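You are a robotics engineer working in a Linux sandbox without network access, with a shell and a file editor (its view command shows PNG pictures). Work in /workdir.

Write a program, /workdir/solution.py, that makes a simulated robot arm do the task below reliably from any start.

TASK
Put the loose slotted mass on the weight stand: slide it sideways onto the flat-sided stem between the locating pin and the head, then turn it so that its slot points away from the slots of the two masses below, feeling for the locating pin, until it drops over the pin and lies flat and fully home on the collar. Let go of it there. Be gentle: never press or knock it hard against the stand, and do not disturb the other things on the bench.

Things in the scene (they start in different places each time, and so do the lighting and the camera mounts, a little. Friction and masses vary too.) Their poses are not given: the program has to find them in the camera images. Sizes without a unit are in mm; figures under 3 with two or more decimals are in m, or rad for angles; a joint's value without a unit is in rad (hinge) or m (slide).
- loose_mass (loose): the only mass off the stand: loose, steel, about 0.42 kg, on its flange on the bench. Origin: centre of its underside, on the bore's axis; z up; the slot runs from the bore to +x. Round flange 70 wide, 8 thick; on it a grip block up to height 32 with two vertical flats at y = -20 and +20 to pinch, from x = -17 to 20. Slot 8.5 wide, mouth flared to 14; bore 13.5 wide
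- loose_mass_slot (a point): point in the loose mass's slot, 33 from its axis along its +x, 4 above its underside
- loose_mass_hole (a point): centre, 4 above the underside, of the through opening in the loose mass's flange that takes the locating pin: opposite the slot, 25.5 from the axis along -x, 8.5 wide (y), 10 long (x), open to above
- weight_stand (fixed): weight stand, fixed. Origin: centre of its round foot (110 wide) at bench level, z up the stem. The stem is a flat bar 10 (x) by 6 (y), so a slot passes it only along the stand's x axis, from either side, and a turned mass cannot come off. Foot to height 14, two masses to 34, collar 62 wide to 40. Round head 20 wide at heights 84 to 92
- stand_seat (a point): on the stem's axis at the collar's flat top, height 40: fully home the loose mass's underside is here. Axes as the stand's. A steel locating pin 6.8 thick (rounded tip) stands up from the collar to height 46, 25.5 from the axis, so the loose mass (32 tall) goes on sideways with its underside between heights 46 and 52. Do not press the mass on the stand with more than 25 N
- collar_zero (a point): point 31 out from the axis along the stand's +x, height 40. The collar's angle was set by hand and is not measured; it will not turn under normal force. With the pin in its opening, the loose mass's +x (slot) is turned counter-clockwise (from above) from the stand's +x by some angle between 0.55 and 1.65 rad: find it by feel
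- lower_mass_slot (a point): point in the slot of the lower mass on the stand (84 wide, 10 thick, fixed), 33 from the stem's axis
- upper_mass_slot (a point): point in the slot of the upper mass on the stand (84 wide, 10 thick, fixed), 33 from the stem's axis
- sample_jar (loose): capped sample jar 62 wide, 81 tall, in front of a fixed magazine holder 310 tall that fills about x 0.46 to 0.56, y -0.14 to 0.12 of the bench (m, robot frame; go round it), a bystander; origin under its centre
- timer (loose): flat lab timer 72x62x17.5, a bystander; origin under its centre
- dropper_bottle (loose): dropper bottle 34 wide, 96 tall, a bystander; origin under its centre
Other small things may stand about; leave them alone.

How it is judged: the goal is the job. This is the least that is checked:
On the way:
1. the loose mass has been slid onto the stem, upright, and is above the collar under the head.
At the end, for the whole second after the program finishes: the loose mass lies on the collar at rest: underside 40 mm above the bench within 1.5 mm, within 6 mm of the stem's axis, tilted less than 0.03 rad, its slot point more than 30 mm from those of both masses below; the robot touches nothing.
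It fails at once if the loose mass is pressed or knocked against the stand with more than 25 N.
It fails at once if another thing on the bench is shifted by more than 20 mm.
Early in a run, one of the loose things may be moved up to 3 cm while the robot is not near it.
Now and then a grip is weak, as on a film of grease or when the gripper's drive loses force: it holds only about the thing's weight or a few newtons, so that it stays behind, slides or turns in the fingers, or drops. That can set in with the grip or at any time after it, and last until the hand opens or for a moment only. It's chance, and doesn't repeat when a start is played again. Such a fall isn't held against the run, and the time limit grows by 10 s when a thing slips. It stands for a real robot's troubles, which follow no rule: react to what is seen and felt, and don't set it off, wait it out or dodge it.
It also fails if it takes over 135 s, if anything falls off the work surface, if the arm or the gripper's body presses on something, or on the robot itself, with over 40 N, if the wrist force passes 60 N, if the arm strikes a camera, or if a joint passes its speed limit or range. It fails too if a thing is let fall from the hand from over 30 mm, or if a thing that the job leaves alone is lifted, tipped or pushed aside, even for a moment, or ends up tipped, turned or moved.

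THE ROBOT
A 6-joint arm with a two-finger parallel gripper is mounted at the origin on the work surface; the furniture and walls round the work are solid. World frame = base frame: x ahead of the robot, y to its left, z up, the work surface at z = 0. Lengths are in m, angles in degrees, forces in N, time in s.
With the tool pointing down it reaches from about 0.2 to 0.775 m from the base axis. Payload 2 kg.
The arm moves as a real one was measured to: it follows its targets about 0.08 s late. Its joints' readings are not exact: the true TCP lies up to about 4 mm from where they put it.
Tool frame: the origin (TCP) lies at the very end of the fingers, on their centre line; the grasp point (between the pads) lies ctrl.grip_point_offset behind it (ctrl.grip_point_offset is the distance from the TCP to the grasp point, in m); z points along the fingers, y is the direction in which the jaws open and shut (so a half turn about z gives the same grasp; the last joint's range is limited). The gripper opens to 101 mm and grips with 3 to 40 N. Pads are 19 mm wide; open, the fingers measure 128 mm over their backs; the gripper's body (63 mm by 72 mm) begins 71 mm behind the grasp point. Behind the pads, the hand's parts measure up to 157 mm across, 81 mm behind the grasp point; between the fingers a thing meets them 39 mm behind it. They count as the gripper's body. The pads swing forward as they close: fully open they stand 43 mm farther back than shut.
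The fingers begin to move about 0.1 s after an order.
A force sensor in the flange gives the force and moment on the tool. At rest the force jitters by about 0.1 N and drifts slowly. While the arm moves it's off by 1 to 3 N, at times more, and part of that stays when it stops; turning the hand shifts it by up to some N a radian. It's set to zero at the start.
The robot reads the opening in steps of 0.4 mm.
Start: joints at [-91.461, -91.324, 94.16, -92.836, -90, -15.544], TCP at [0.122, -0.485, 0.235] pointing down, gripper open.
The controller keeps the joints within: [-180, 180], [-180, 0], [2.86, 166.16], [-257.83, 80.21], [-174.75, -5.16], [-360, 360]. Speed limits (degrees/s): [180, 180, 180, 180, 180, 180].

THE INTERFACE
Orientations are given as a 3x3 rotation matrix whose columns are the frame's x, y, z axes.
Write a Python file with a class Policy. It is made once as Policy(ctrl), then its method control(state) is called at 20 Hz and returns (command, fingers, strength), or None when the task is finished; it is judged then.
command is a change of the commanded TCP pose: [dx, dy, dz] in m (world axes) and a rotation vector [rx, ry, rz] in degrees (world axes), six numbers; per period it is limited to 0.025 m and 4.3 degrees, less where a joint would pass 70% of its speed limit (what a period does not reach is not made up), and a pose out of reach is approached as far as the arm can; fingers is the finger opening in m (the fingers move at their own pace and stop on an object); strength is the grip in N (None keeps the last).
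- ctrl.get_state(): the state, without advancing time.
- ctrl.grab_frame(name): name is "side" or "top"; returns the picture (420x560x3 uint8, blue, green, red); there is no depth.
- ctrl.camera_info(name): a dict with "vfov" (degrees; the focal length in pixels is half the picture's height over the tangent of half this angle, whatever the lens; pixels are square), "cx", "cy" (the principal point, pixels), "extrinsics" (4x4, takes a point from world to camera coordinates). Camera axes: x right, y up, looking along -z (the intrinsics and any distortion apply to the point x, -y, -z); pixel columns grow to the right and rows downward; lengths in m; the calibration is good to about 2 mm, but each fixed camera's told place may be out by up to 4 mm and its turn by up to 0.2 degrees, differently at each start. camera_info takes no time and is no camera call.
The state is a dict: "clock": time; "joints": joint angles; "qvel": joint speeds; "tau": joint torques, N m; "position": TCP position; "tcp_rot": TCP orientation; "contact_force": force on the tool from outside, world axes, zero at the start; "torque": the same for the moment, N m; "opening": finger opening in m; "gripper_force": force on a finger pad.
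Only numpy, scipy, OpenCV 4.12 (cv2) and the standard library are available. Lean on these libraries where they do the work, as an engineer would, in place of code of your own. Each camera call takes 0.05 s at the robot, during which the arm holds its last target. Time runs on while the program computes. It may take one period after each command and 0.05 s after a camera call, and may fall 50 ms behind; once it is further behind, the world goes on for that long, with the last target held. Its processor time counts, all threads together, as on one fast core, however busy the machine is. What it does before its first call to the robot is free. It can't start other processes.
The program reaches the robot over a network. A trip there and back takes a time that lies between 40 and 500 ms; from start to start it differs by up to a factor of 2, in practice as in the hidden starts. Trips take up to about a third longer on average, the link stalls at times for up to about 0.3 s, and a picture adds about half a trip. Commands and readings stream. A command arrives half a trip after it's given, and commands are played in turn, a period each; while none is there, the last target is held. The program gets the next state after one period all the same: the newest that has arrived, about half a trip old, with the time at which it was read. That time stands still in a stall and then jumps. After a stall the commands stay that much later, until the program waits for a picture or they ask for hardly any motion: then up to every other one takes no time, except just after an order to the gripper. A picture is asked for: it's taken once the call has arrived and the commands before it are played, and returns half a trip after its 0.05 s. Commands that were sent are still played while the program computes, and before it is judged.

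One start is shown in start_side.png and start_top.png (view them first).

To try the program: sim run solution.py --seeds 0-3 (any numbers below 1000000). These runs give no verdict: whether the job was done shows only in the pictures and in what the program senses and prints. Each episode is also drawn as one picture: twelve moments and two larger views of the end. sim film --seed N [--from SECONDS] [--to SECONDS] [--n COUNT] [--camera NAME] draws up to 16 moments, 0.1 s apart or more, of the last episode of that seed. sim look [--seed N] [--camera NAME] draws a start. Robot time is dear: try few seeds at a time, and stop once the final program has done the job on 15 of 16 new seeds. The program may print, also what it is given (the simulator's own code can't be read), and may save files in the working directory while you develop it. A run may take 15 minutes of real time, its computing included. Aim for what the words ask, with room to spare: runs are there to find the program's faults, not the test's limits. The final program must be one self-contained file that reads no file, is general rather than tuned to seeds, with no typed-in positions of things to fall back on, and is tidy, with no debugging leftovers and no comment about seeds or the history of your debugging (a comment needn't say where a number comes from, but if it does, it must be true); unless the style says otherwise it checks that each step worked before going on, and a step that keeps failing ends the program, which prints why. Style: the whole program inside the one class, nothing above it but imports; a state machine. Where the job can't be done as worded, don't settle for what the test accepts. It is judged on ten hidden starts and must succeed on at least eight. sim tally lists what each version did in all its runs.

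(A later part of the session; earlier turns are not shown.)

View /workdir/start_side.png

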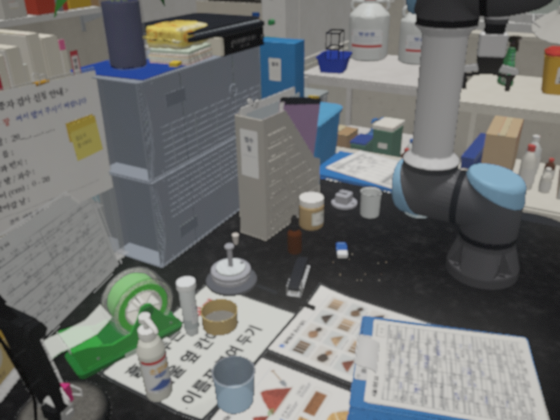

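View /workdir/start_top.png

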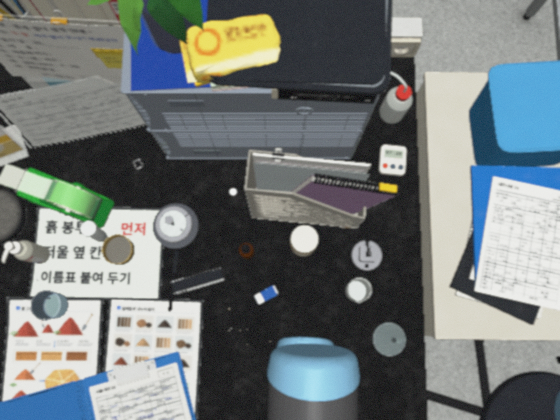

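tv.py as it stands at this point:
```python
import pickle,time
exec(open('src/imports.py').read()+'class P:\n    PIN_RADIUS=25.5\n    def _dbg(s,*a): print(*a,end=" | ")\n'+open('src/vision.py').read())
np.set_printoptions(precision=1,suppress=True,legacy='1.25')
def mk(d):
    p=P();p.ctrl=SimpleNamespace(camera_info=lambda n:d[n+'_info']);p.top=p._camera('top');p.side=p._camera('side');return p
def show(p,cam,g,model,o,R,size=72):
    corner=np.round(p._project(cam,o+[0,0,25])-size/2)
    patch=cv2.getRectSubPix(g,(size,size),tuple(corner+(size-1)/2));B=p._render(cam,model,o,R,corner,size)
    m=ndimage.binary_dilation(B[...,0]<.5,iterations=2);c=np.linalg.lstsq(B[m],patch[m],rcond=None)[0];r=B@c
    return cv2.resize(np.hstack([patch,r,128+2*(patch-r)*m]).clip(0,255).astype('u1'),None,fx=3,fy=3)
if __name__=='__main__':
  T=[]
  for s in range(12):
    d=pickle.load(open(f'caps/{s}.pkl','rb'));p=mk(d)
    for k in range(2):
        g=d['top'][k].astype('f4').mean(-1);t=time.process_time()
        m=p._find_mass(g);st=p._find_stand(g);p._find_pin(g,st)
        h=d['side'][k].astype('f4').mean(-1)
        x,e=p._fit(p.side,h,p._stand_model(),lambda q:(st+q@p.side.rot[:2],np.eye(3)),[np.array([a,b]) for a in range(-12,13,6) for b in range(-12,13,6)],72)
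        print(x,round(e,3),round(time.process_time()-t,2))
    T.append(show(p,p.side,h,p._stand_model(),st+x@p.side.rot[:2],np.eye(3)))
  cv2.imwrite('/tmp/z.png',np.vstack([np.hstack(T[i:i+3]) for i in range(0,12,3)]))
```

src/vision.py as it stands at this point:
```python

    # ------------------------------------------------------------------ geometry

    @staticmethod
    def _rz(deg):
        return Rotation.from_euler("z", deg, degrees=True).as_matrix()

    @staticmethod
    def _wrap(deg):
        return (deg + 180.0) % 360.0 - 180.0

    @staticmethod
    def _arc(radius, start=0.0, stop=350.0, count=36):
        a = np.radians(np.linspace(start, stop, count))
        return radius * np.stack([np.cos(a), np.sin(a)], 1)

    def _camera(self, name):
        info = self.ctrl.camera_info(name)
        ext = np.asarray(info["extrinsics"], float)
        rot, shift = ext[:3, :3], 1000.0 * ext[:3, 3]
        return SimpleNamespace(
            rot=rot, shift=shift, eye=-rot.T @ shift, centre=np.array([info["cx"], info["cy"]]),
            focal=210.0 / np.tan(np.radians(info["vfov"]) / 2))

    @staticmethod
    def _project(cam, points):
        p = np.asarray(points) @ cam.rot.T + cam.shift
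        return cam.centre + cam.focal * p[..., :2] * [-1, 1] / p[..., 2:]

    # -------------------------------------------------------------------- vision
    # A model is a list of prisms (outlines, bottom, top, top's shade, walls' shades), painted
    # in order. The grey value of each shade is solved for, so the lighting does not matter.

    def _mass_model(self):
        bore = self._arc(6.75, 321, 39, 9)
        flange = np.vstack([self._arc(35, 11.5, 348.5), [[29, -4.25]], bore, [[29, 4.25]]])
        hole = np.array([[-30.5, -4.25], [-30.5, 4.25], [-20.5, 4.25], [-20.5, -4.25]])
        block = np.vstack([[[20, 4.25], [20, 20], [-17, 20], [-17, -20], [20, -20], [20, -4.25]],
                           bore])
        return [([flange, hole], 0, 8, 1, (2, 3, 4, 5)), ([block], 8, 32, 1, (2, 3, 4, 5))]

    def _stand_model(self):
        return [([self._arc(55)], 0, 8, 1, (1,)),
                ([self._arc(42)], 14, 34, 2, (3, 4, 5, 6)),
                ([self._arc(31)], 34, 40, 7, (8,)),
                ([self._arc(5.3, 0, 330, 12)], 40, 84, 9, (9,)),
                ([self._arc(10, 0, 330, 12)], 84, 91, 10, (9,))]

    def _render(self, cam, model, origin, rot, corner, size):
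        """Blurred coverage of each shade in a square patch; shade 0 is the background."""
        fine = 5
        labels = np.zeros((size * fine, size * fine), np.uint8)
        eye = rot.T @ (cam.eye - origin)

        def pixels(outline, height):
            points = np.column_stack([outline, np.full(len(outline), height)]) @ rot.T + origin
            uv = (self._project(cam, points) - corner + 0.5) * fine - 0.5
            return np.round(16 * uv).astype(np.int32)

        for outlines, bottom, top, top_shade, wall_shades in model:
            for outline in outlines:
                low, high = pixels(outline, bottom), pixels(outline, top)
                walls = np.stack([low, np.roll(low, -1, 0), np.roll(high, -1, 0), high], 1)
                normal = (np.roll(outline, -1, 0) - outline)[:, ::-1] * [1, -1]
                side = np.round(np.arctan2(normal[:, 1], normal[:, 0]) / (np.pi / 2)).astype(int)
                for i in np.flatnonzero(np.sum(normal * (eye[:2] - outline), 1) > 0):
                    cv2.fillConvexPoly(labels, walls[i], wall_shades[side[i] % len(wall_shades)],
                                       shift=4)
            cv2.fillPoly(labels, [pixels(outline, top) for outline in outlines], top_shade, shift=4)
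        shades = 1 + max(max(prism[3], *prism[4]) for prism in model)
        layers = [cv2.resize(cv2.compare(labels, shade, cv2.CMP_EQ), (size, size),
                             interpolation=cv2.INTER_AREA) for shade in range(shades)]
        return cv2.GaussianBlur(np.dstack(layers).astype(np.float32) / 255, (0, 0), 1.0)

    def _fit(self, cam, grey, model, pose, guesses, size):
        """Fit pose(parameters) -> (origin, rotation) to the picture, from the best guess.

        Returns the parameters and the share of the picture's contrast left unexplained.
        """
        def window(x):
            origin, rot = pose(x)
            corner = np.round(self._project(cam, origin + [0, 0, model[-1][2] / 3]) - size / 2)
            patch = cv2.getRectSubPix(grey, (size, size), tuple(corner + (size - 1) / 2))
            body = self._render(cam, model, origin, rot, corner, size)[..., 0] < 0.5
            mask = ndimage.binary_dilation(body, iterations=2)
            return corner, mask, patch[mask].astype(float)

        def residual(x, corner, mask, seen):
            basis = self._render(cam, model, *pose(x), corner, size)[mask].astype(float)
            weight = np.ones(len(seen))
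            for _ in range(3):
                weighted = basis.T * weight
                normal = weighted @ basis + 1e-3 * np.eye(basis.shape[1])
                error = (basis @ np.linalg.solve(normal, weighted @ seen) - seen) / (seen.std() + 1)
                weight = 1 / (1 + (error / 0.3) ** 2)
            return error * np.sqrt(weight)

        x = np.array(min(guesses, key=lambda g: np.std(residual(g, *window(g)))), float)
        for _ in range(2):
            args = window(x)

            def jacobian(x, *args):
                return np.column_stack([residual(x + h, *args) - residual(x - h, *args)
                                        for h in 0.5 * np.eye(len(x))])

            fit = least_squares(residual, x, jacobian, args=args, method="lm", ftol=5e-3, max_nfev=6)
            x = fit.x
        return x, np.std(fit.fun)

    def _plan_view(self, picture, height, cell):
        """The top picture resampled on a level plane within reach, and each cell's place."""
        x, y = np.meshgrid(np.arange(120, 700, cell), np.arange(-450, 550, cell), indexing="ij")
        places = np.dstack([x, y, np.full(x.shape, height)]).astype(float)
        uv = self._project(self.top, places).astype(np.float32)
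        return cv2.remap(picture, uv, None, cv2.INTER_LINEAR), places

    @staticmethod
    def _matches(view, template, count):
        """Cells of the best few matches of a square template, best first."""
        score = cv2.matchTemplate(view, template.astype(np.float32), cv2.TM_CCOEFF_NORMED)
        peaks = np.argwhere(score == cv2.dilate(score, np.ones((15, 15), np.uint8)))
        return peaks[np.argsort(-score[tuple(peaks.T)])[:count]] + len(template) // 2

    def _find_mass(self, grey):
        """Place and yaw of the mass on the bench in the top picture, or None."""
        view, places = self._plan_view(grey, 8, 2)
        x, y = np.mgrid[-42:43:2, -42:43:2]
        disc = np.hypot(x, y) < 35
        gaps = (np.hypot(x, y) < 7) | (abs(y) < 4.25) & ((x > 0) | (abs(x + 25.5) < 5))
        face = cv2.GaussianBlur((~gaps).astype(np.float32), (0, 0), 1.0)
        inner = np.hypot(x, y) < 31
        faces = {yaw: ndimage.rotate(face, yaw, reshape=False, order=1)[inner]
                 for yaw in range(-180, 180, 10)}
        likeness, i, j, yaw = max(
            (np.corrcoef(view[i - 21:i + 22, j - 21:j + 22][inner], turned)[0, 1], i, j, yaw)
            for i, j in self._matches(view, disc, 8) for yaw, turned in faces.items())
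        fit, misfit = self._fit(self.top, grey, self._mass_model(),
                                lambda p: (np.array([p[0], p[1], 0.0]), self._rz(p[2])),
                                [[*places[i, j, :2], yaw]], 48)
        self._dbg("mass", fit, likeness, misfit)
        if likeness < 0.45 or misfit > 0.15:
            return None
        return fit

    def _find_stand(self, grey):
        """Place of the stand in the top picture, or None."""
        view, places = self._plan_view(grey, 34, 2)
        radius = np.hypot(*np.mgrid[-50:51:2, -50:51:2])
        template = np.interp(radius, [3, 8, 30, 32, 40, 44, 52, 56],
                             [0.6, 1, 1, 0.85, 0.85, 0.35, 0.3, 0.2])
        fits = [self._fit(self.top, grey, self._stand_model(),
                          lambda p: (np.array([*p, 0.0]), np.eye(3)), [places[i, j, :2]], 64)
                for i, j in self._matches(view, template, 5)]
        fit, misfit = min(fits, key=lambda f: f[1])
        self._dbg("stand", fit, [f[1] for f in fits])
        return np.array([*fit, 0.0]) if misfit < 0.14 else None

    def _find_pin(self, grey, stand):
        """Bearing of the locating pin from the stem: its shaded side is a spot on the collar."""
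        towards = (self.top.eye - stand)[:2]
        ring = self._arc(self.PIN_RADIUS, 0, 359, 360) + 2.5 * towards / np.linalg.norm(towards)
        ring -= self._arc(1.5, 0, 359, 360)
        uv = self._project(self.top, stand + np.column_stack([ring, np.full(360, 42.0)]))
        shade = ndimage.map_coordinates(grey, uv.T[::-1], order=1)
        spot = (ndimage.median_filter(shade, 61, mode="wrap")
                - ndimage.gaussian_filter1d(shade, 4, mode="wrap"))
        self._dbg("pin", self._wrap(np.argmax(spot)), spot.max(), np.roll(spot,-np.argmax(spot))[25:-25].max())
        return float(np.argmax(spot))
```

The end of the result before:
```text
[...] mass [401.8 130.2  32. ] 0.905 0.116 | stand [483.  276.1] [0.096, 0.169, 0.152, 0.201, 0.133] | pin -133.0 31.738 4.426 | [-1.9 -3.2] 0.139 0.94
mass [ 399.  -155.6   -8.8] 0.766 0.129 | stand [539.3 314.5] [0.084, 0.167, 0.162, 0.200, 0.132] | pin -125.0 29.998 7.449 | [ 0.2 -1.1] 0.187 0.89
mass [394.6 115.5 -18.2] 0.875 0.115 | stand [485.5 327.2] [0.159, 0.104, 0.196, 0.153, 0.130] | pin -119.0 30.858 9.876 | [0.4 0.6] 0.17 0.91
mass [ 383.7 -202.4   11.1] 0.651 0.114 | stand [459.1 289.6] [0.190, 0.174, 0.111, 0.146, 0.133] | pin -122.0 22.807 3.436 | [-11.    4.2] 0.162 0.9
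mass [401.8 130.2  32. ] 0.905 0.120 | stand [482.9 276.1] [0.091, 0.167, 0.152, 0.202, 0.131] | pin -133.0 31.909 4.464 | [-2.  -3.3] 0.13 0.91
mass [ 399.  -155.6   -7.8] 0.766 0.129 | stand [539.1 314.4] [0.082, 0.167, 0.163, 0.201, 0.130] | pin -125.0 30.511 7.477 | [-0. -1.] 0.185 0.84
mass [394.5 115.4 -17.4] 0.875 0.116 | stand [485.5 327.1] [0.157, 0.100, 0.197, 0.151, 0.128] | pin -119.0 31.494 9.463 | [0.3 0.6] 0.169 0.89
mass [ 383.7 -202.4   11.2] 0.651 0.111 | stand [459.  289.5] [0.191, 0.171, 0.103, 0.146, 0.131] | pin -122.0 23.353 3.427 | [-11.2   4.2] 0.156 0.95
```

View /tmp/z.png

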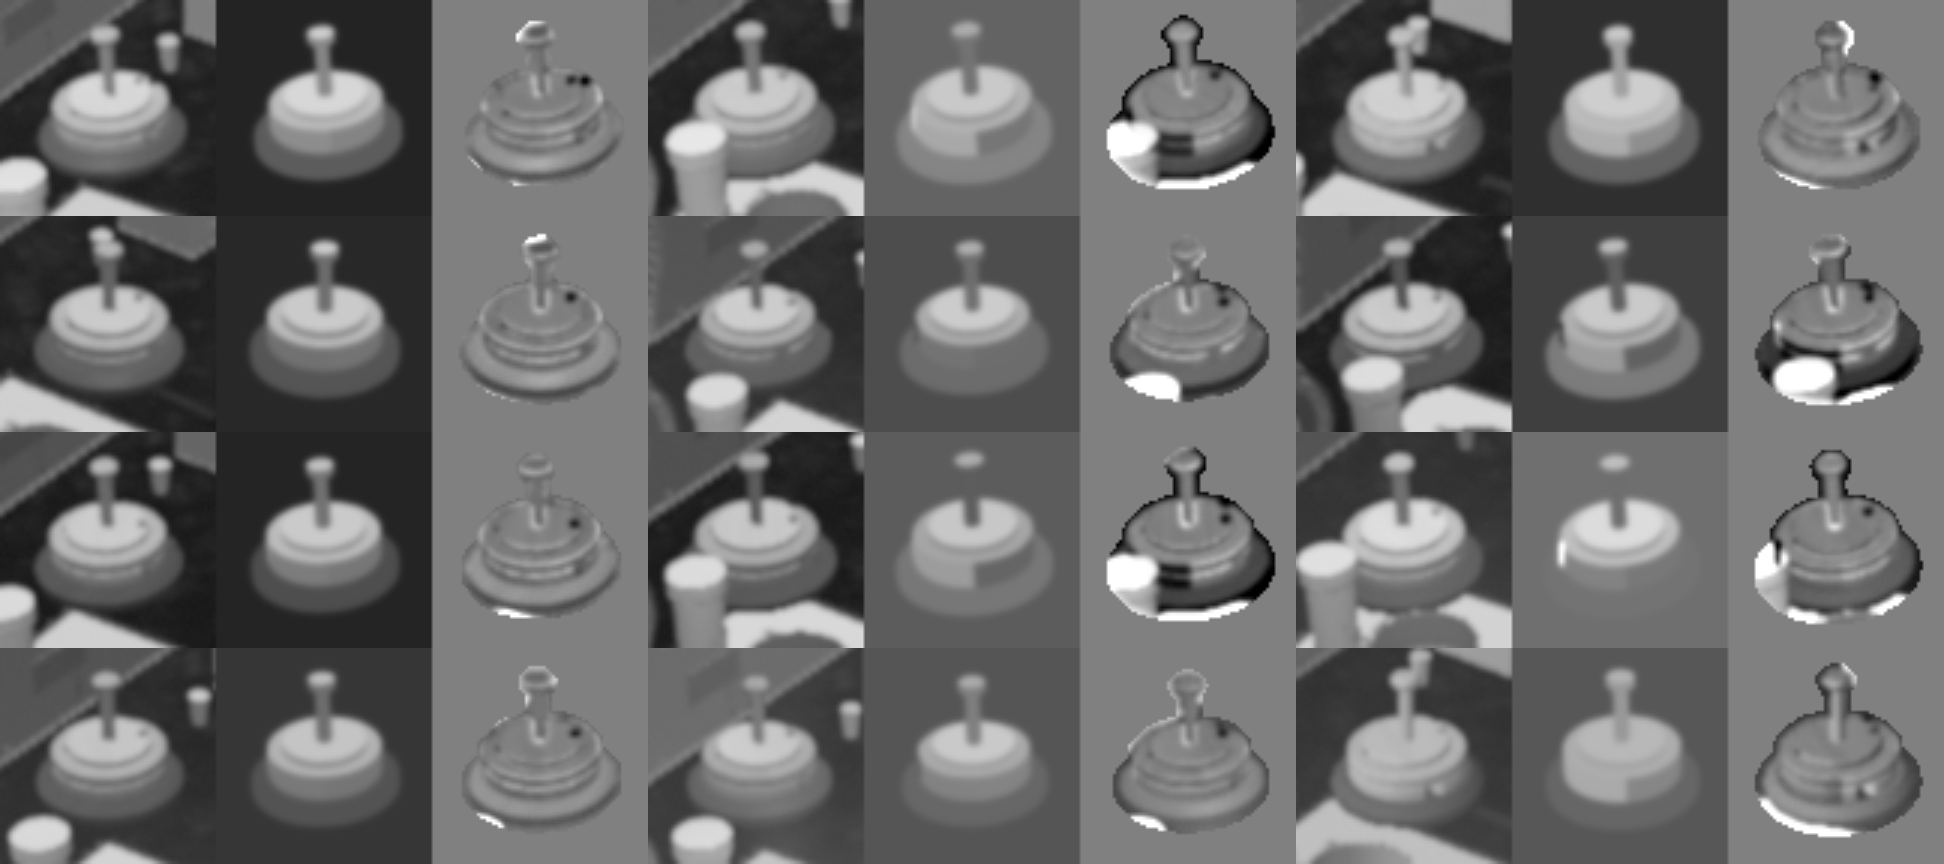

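```bash
cd /workdir; python3 - <<'E'
s=open('src/vision.py').read()
s=s.replace("255, (0, 0), 1.0)","255, (0, 0), 0.85)")
s=s.replace('''        Returns the parameters and the share of the picture's contrast left unexplained.
''','''        Returns the parameters (x), the share of the contrast left unexplained (misfit) and the
        share of the detail in the middle of the thing that is explained (likeness).
''')
s=s.replace('''        return x, np.std(fit.fun)
''','''        _, mask, seen = args
        middle = np.hypot(*(np.argwhere(mask) - size / 2).T) < 11
        likeness = np.corrcoef(seen[middle], shading(x, *args)[middle])[0, 1] ** 2
        return SimpleNamespace(x=x, misfit=np.std(fit.fun), likeness=likeness)
''')
a=s.index('        def residual(x');b=s.index('        x = np.array(min(guesses')
s=s[:a]+'''        def shading(x, corner, mask, seen):
            basis = self._render(cam, model, *pose(x), corner, size)[mask].astype(float)
            weighted = basis.T
            for _ in range(3):
                normal = weighted @ basis + 1e-3 * np.eye(basis.shape[1])
                painted = basis @ np.linalg.solve(normal, weighted @ seen)
                weighted = basis.T / (1 + ((painted - seen) / 0.3) ** 2)
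            return painted

        def residual(x, corner, mask, seen):
            error = shading(x, corner, mask, seen) - seen
            return error / np.hypot(1, error / 0.3)

'''+s[b:]
s=s.replace("patch[mask].astype(float)","patch[mask].astype(float) / (patch[mask].std() + 1)")
a=s.index('        likeness, i, j, yaw = max(');b=s.index('    def _find_stand')
s=s[:a]+'''        candidates = sorted(
            max((np.corrcoef(view[i - 21:i + 22, j - 21:j + 22][inner], turned)[0, 1], i, j, yaw)
                for yaw, turned in faces.items())
            for i, j in self._matches(view, disc, 12))
        fits = [self._fit(self.top, grey, self._mass_model(),
                          lambda p: (np.array([p[0], p[1], 0.0]), self._rz(p[2])),
                          [[*places[i, j, :2], yaw]], 48) for _, i, j, yaw in candidates[-3:]]
        best = max(fits, key=lambda fit: fit.likeness / fit.misfit)
        self._dbg("mass", best.x, np.array([(f.misfit,f.likeness) for f in fits]).round(2).tolist())
        return best.x if best.likeness > 0.65 and best.misfit < 0.18 else None

'''+s[b:]
a=s.index('        fit, misfit = min(fits');b=s.index('    def _find_pin')
s=s[:a]+'''        best = max(fits, key=lambda fit: fit.likeness / fit.misfit)
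        self._dbg("stand", best.x, np.array([(f.misfit,f.likeness) for f in fits]).round(2).tolist())
        return np.array([*best.x, 0.0]) if best.likeness > 0.55 and best.misfit < 0.16 else None

'''+s[b:]
s=s.replace("np.mgrid[-50:51:2, -50:51:2]","np.mgrid[-44:45:2, -44:45:2]").replace("template, 5)","template, 6)")
open('src/vision.py','w').write(s)
t=open('tv.py').read().replace("x,e=p._fit","f=p._fit").replace("print(x,round(e,3)","x=f.x;print(x,round(f.likeness,3)")
open('tv.py','w').write(t)
E
python3 tv.py | sed -E 's/([0-9]\.[0-9]{3})[0-9]+/\1/g' | awk 'NR%2'
cat > src/motion.py <<'E'

    # -------------------------------------------------------------------- motion
    # These generators yield once per control period, having set self.target and self.yaw.

    def _wait(self, seconds):
        for _ in range(round(seconds / self.PERIOD)):
            yield

    def _settle(self):
        """Wait until the readings show the arm at rest on its target."""
        start, calm = self.clock, 0
        while calm < 3 and self.clock < start + 2.5:
            yield
            there = (np.linalg.norm(self.position - self.target) < 1.0
                     and abs(self._wrap(self.seen_yaw - self.yaw)) < 0.3)
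            calm = calm + self.fresh if there and np.abs(self.reading["qvel"]).max() < 0.8 else 0

    def _glide(self, points, yaw=None, speed=250.0, accel=500.0):
        """Follow a polyline through free space with a smooth speed profile."""
        points = np.vstack([self.target, points])
        along = np.r_[0, np.cumsum(np.linalg.norm(np.diff(points, axis=0), axis=1))]
        first_yaw, turn = self.yaw, 0.0 if yaw is None else yaw - self.yaw
        seconds = max(1.57 * along[-1] / speed, 2.2 * np.sqrt(along[-1] / accel), abs(turn) / 45, 0.1)
        steps = int(np.ceil(seconds / self.PERIOD))
        for share in (1 - np.cos(np.pi * np.arange(1, steps + 1) / steps)) / 2:
            self.target = np.array([np.interp(share * along[-1], along, axis) for axis in points.T])
            self.yaw = first_yaw + share * turn
            yield

    def _move(self, points, yaw=None, speed=250.0, accel=500.0):
        yield from self._glide(points, yaw, speed, accel)
        yield from self._settle()

    def _grey(self, name):
        return self.ctrl.grab_frame(name).astype(np.float32).mean(axis=2)
E
cat > src/exp_head.py <<'E'
import pickle
class Policy:
    PERIOD=.05; PIN_RADIUS=25.5
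    def __init__(self, ctrl):
        self.ctrl=ctrl; self.top=self._camera('top'); self.side=self._camera('side'); self.g=None; self.log=[]; self.pics={}; self.tag=''
        self.fingers=70; self.grip=40
        np.set_printoptions(precision=2,suppress=True,legacy='1.25')
    def _dbg(self,*a): print(round(self.clock,1),*a)
    def snap(self,k,n):
        self.pics[k+n]=(self.ctrl.grab_frame(n),self.target.copy(),self.yaw)
    def control(self, st):
        self.fresh=self.g is None or st['clock']>self.clock
        self.reading=st; self.clock=st['clock']; self.position=1000*st['position']; R=st['tcp_rot']; self.seen_yaw=np.degrees(np.arctan2(R[1,0],R[0,0]))
        self.F=st['contact_force']
        if self.g is None:
            self.target=self.position.copy(); self.yaw=self.seen_yaw; self.g=self.run()
        p,y=self.target.copy(),self.yaw
        try: next(self.g)
        except StopIteration:
            pickle.dump(dict(log=self.log,pics=self.pics,top_info=self.ctrl.camera_info('top'),side_info=self.ctrl.camera_info('side')),open('log.pkl','wb')); return None
        self.log.append(dict(st,target=self.target.copy(),yaw=self.yaw,tag=self.tag,seen_yaw=self.seen_yaw))
        return [*(self.target-p)/1000,0,0,self.yaw-y],self.fingers/1000,self.grip
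    def touch(self,d,v,lim,far):
        yield from self._wait(.5)
        f0=self.F.copy();p0=self.target.copy()
        while -(self.F-f0)@d<lim and (self.target-p0)@d<far:
            self.target=self.target+d*v*.05; yield
        yield from self._wait(1.2)
        self._dbg('touch',self.target,self.position,self.F-f0)
    def run(self):
        g=self._grey('top'); m=self._find_mass(g); s=self._find_stand(g); pin=self._find_pin(g,s)
        self.snap('0','side')
        yield from self._move([m[0]-30,m[1]-110,200],m[2]); self.snap('a','top')
        yield from self._move([m[0],m[1],130],m[2]); self.snap('b','top'); self.snap('b','side')
        self.tag='down'
        yield from self._move([m[0],m[1],9],speed=100)
        self.fingers=0;self.tag='close'
        yield from self._wait(2)
        self.tag='lift'
        yield from self._move([m[0],m[1],130],speed=100)
        yaw=self._wrap(pin+117);x=self._rz(yaw)[:,0];y=self._rz(yaw)[:,1];z=np.array([0,0,1.])
        self.tag='carry'
        yield from self._move(s-75*x+130*z,yaw);self.snap('c','side')
        yield from self._move(s-75*x+60*z,yaw);self.snap('d','side');self.snap('d','top')
        self.tag='ztouch'
        yield from self._move(s-50*x+20*y+56*z,yaw)
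        yield from self.touch(-z,1.5,3,14)
        self.snap('e','side')
        yield from self._move(self.target+10*z)
        self.tag='xtouch'
        yield from self.touch(x,2,3,30)
        self.tag='back'
        yield from self._move(self.target-25*x,speed=15)
        yield from self._move(self.target+70*z)
        self.tag='turn'
        for i in range(60):
            self.yaw+=1;yield
        yield from self._wait(1.2)
E
cat src/imports.py src/exp_head.py src/motion.py src/vision.py > exp.py; sim run exp.py --seeds 2
cat > plot.py <<'E'
import pickle,sys,numpy as np,cv2
d=pickle.load(open(sys.argv[1],'rb'));L=d['log']
t0,t1=(float(sys.argv[2]),float(sys.argv[3])) if len(sys.argv)>2 else (0,999)
L=[l for l in L if t0<=l['clock']<=t1]
g=lambda k:np.array([l[k] for l in L],float).reshape(len(L),-1);t=g('clock')[:,0]
if 'rel' in L[0]: rows=[('F',g('w')[:,:3]),('T',g('w')[:,3:]),('x',g('rel')[:,:1]),('y',g('rel')[:,1:2]),('z',g('rel')[:,2:]),('yaw',g('seen_yaw')),('err',(g('target')-1000*g('position')).clip(-3,3)),('open,gf',np.hstack([g('opening')*1000,g('gripper_force')]))]
else: rows=[('F',g('contact_force')),('T',g('torque')*1000),('pos',1000*(g('position')-g('position')[0])),('err',(g('target')-1000*g('position')).clip(-2,2)),('open,gf',np.hstack([g('opening')*1000,g('gripper_force')])),('qvel',g('qvel')[:,:3].clip(-1,1))]
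H=1280//len(rows);W=1700;I=np.full((H*len(rows),W,3),255,'u1');X=60+(t-t[0])/(t[-1]-t[0])*(W-70)
for i,(n,v) in enumerate(rows):
    lo,hi=v.min(),v.max()+1e-6;st=10**np.floor(np.log10((hi-lo)/3));st*=[k for k in (1,2,5,10) if (hi-lo)/st/k<8][0]
    Y=lambda q:i*H+H-12-(q-lo)/(hi-lo)*(H-24)
    for q in np.arange(np.ceil(lo/st)*st,hi,st):
        cv2.line(I,(60,int(Y(q))),(W,int(Y(q))),(215,)*3);cv2.putText(I,'%g'%round(q,4),(2,int(Y(q))+4),0,.45,0)
    for k in range(v.shape[1]): cv2.polylines(I,[np.c_[X,Y(v[:,k])].astype('i4')],False,[(0,0,220),(0,150,0),(220,0,0)][k],1,16)
    cv2.putText(I,n,(65,i*H+28),0,.6,0);cv2.line(I,(0,i*H),(W,i*H),0)
for q in np.arange(np.ceil(t[0]),t[-1],1 if t[-1]-t[0]<40 else 5):
    x=int(np.interp(q,t,X));I[::4,x]=150;cv2.putText(I,'%d'%q,(x,len(I)-2),0,.45,0)
for i in range(1,len(L)):
    if L[i]['tag']!=L[i-1]['tag']: I[:,int(X[i])]=(200,0,200);cv2.putText(I,L[i]['tag'],(int(X[i]),12),0,.5,0)
cv2.imwrite('/tmp/p.png',I)
E
python3 plot.py log.pkl; python3 -c "
import pickle,cv2,numpy as np
P=pickle.load(open('log.pkl','rb'))['pics']
A=np.hstack([P[k][0] for k in ('atop','btop','dtop')]);B=np.hstack([cv2.resize(P[k][0][170:310,200:340],None,fx=3,fy=3,interpolation=2) for k in ('bside','cside','dside','eside')])
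cv2.imwrite('/tmp/z.png',np.vstack([A,B]))"; cp log.pkl exp1.pkl
```

View /tmp/z.png

View /tmp/p.png

```text
mass [ 387.9 -166.2   24.9] [[0.2, 0.32], [0.22, 0.25], [0.11, 0.94]] | stand [523.8 272. ] [[0.07, 0.86], [0.16, 0.45], [0.16, 0.31], [0.2, 0.08], [0.14, 0.11], [0.15, 0.14]] | pin -108.0 29.926 4.370 | [ 2.8 -6.9] 0.929 1.26
mass [ 394.1 -186.8  -26.3] [[0.17, 0.25], [0.23, 0.57], [0.11, 0.94]] | stand [504.  330.6] [[0.1, 0.88], [0.17, 0.13], [0.2, 0.04], [0.15, 0.3], [0.13, 0.02], [0.21, 0.01]] | pin -103.0 31.165 5.655 | [2.1 3.9] 0.963 1.34
mass [401.8 130.1  31.4] [[0.2, 0.28], [0.21, 0.43], [0.11, 0.96]] | stand [483.  276.1] [[0.09, 0.9], [0.17, 0.25], [0.15, 0.38], [0.2, 0.08], [0.13, 0.04], [0.14, 0.11]] | pin -132.0 32.151 4.921 | [-2.  -3.3] 0.853 1.33
mass [ 394.2 -169.4  -17.3] [[0.2, 0.35], [0.21, 0.15], [0.13, 0.9]] | stand [459.5 266. ] [[0.07, 0.84], [0.16, 0.28], [0.16, 0.29], [0.2, 0.1], [0.13, 0.13], [0.15, 0.09]] | pin -112.0 32.520 2.366 | [-1.4  1.6] 0.945 1.32
mass [397.1 125.6  32.4] [[0.13, 0.0], [0.19, 0.63], [0.11, 0.97]] | stand [551.1 293.3] [[0.07, 0.92], [0.15, 0.46], [0.21, 0.11], [0.15, 0.37], [0.14, 0.03], [0.14, 0.06]] | pin -134.0 27.556 11.727 | [-1.1  1. ] 0.947 1.36
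mass [ 399.  -155.6   -8.2] [[0.2, 0.35], [0.21, 0.37], [0.12, 0.94]] | stand [539.1 314.5] [[0.08, 0.88], [0.17, 0.2], [0.16, 0.29], [0.2, 0.08], [0.13, 0.04], [0.22, 0.03]] | pin -125.0 29.924 5.674 | [ 0.  -1.1] 0.926 1.32
mass [ 400.2 -160.7  -30.7] [[0.2, 0.34], [0.22, 0.2], [0.11, 0.97]] | stand [508.3 277.9] [[0.07, 0.89], [0.15, 0.43], [0.19, 0.1], [0.15, 0.37], [0.12, 0.02], [0.14, 0.09]] | pin -147.0 25.448 7.871 | [-1.3  2.2] 0.92 1.37
mass [ 391.3 -180.2   34.2] [[0.19, 0.31], [0.11, 0.96], [0.21, 0.43]] | stand [516.7 321.7] [[0.09, 0.93], [0.16, 0.35], [0.15, 0.26], [0.2, 0.11], [0.13, 0.01], [0.22, 0.03]] | pin -140.0 27.190 9.899 | [-2.9 -2.1] 0.919 1.34
mass [394.6 115.4 -18. ] [[0.19, 0.34], [0.21, 0.36], [0.11, 0.96]] | stand [485.6 327. ] [[0.1, 0.88], [0.16, 0.42], [0.2, 0.09], [0.15, 0.38], [0.13, 0.05], [0.14, 0.05]] | pin -119.0 30.110 7.582 | [0.4 0.6] 0.936 1.25
mass [408.1 129.8 -11.8] [[0.19, 0.36], [0.21, 0.38], [0.13, 0.95]] | stand [550.8 274.3] [[0.07, 0.88], [0.16, 0.29], [0.16, 0.39], [0.2, 0.05], [0.14, 0.05], [0.14, 0.05]] | pin -131.0 27.453 7.403 | [ 1.3 -5.6] 0.945 1.39
mass [400.7 121.5 -24.1] [[0.2, 0.34], [0.21, 0.64], [0.11, 0.96]] | stand [555.7 268. ] [[0.07, 0.87], [0.17, 0.04], [0.21, 0.03], [0.15, 0.28], [0.13, 0.03], [0.14, 0.09]] | pin -121.0 30.527 11.378 | [-2.3 -3.3] 0.947 1.33
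mass [ 383.7 -202.4   11.2] [[0.2, 0.31], [0.2, 0.03], [0.11, 0.94]] | stand [459.  289.5] [[0.11, 0.91], [0.17, 0.15], [0.19, 0.09], [0.15, 0.22], [0.13, 0.01], [0.14, 0.07]] | pin -122.0 24.224 3.317 | [-11.1   4.1] 0.651 1.28
seed 2: ran (42.61 s, 0.8 s of it while the program computed)
  peaks (forces smoothed over 0.04 s; joint_speed as a share of its limit): {'wrist_N': 12.83, 'joint_speed': 0.45}
  printed:
    0.0 mass [401.84 130.12  31.38] [[0.2, 0.28], [0.21, 0.43], [0.11, 0.96]]
    0.0 stand [482.97 276.13] [[0.09, 0.9], [0.17, 0.25], [0.15, 0.38], [0.2, 0.08], [0.13, 0.04], [0.14, 0.11]]
    0.0 pin -132.0 32.15143 4.9219513
    28.2 touch [439.85 308.39  49.32] [439.58 308.43  49.45] [-4.98 -0.78  9.36]
    32.5 touch [441.97 307.82  59.32] [440.98 308.21  58.86] [-5.57  3.34  1.91]
seed 2 drawn, picture: /workdir/pics/film_14_2.png
1 run
```

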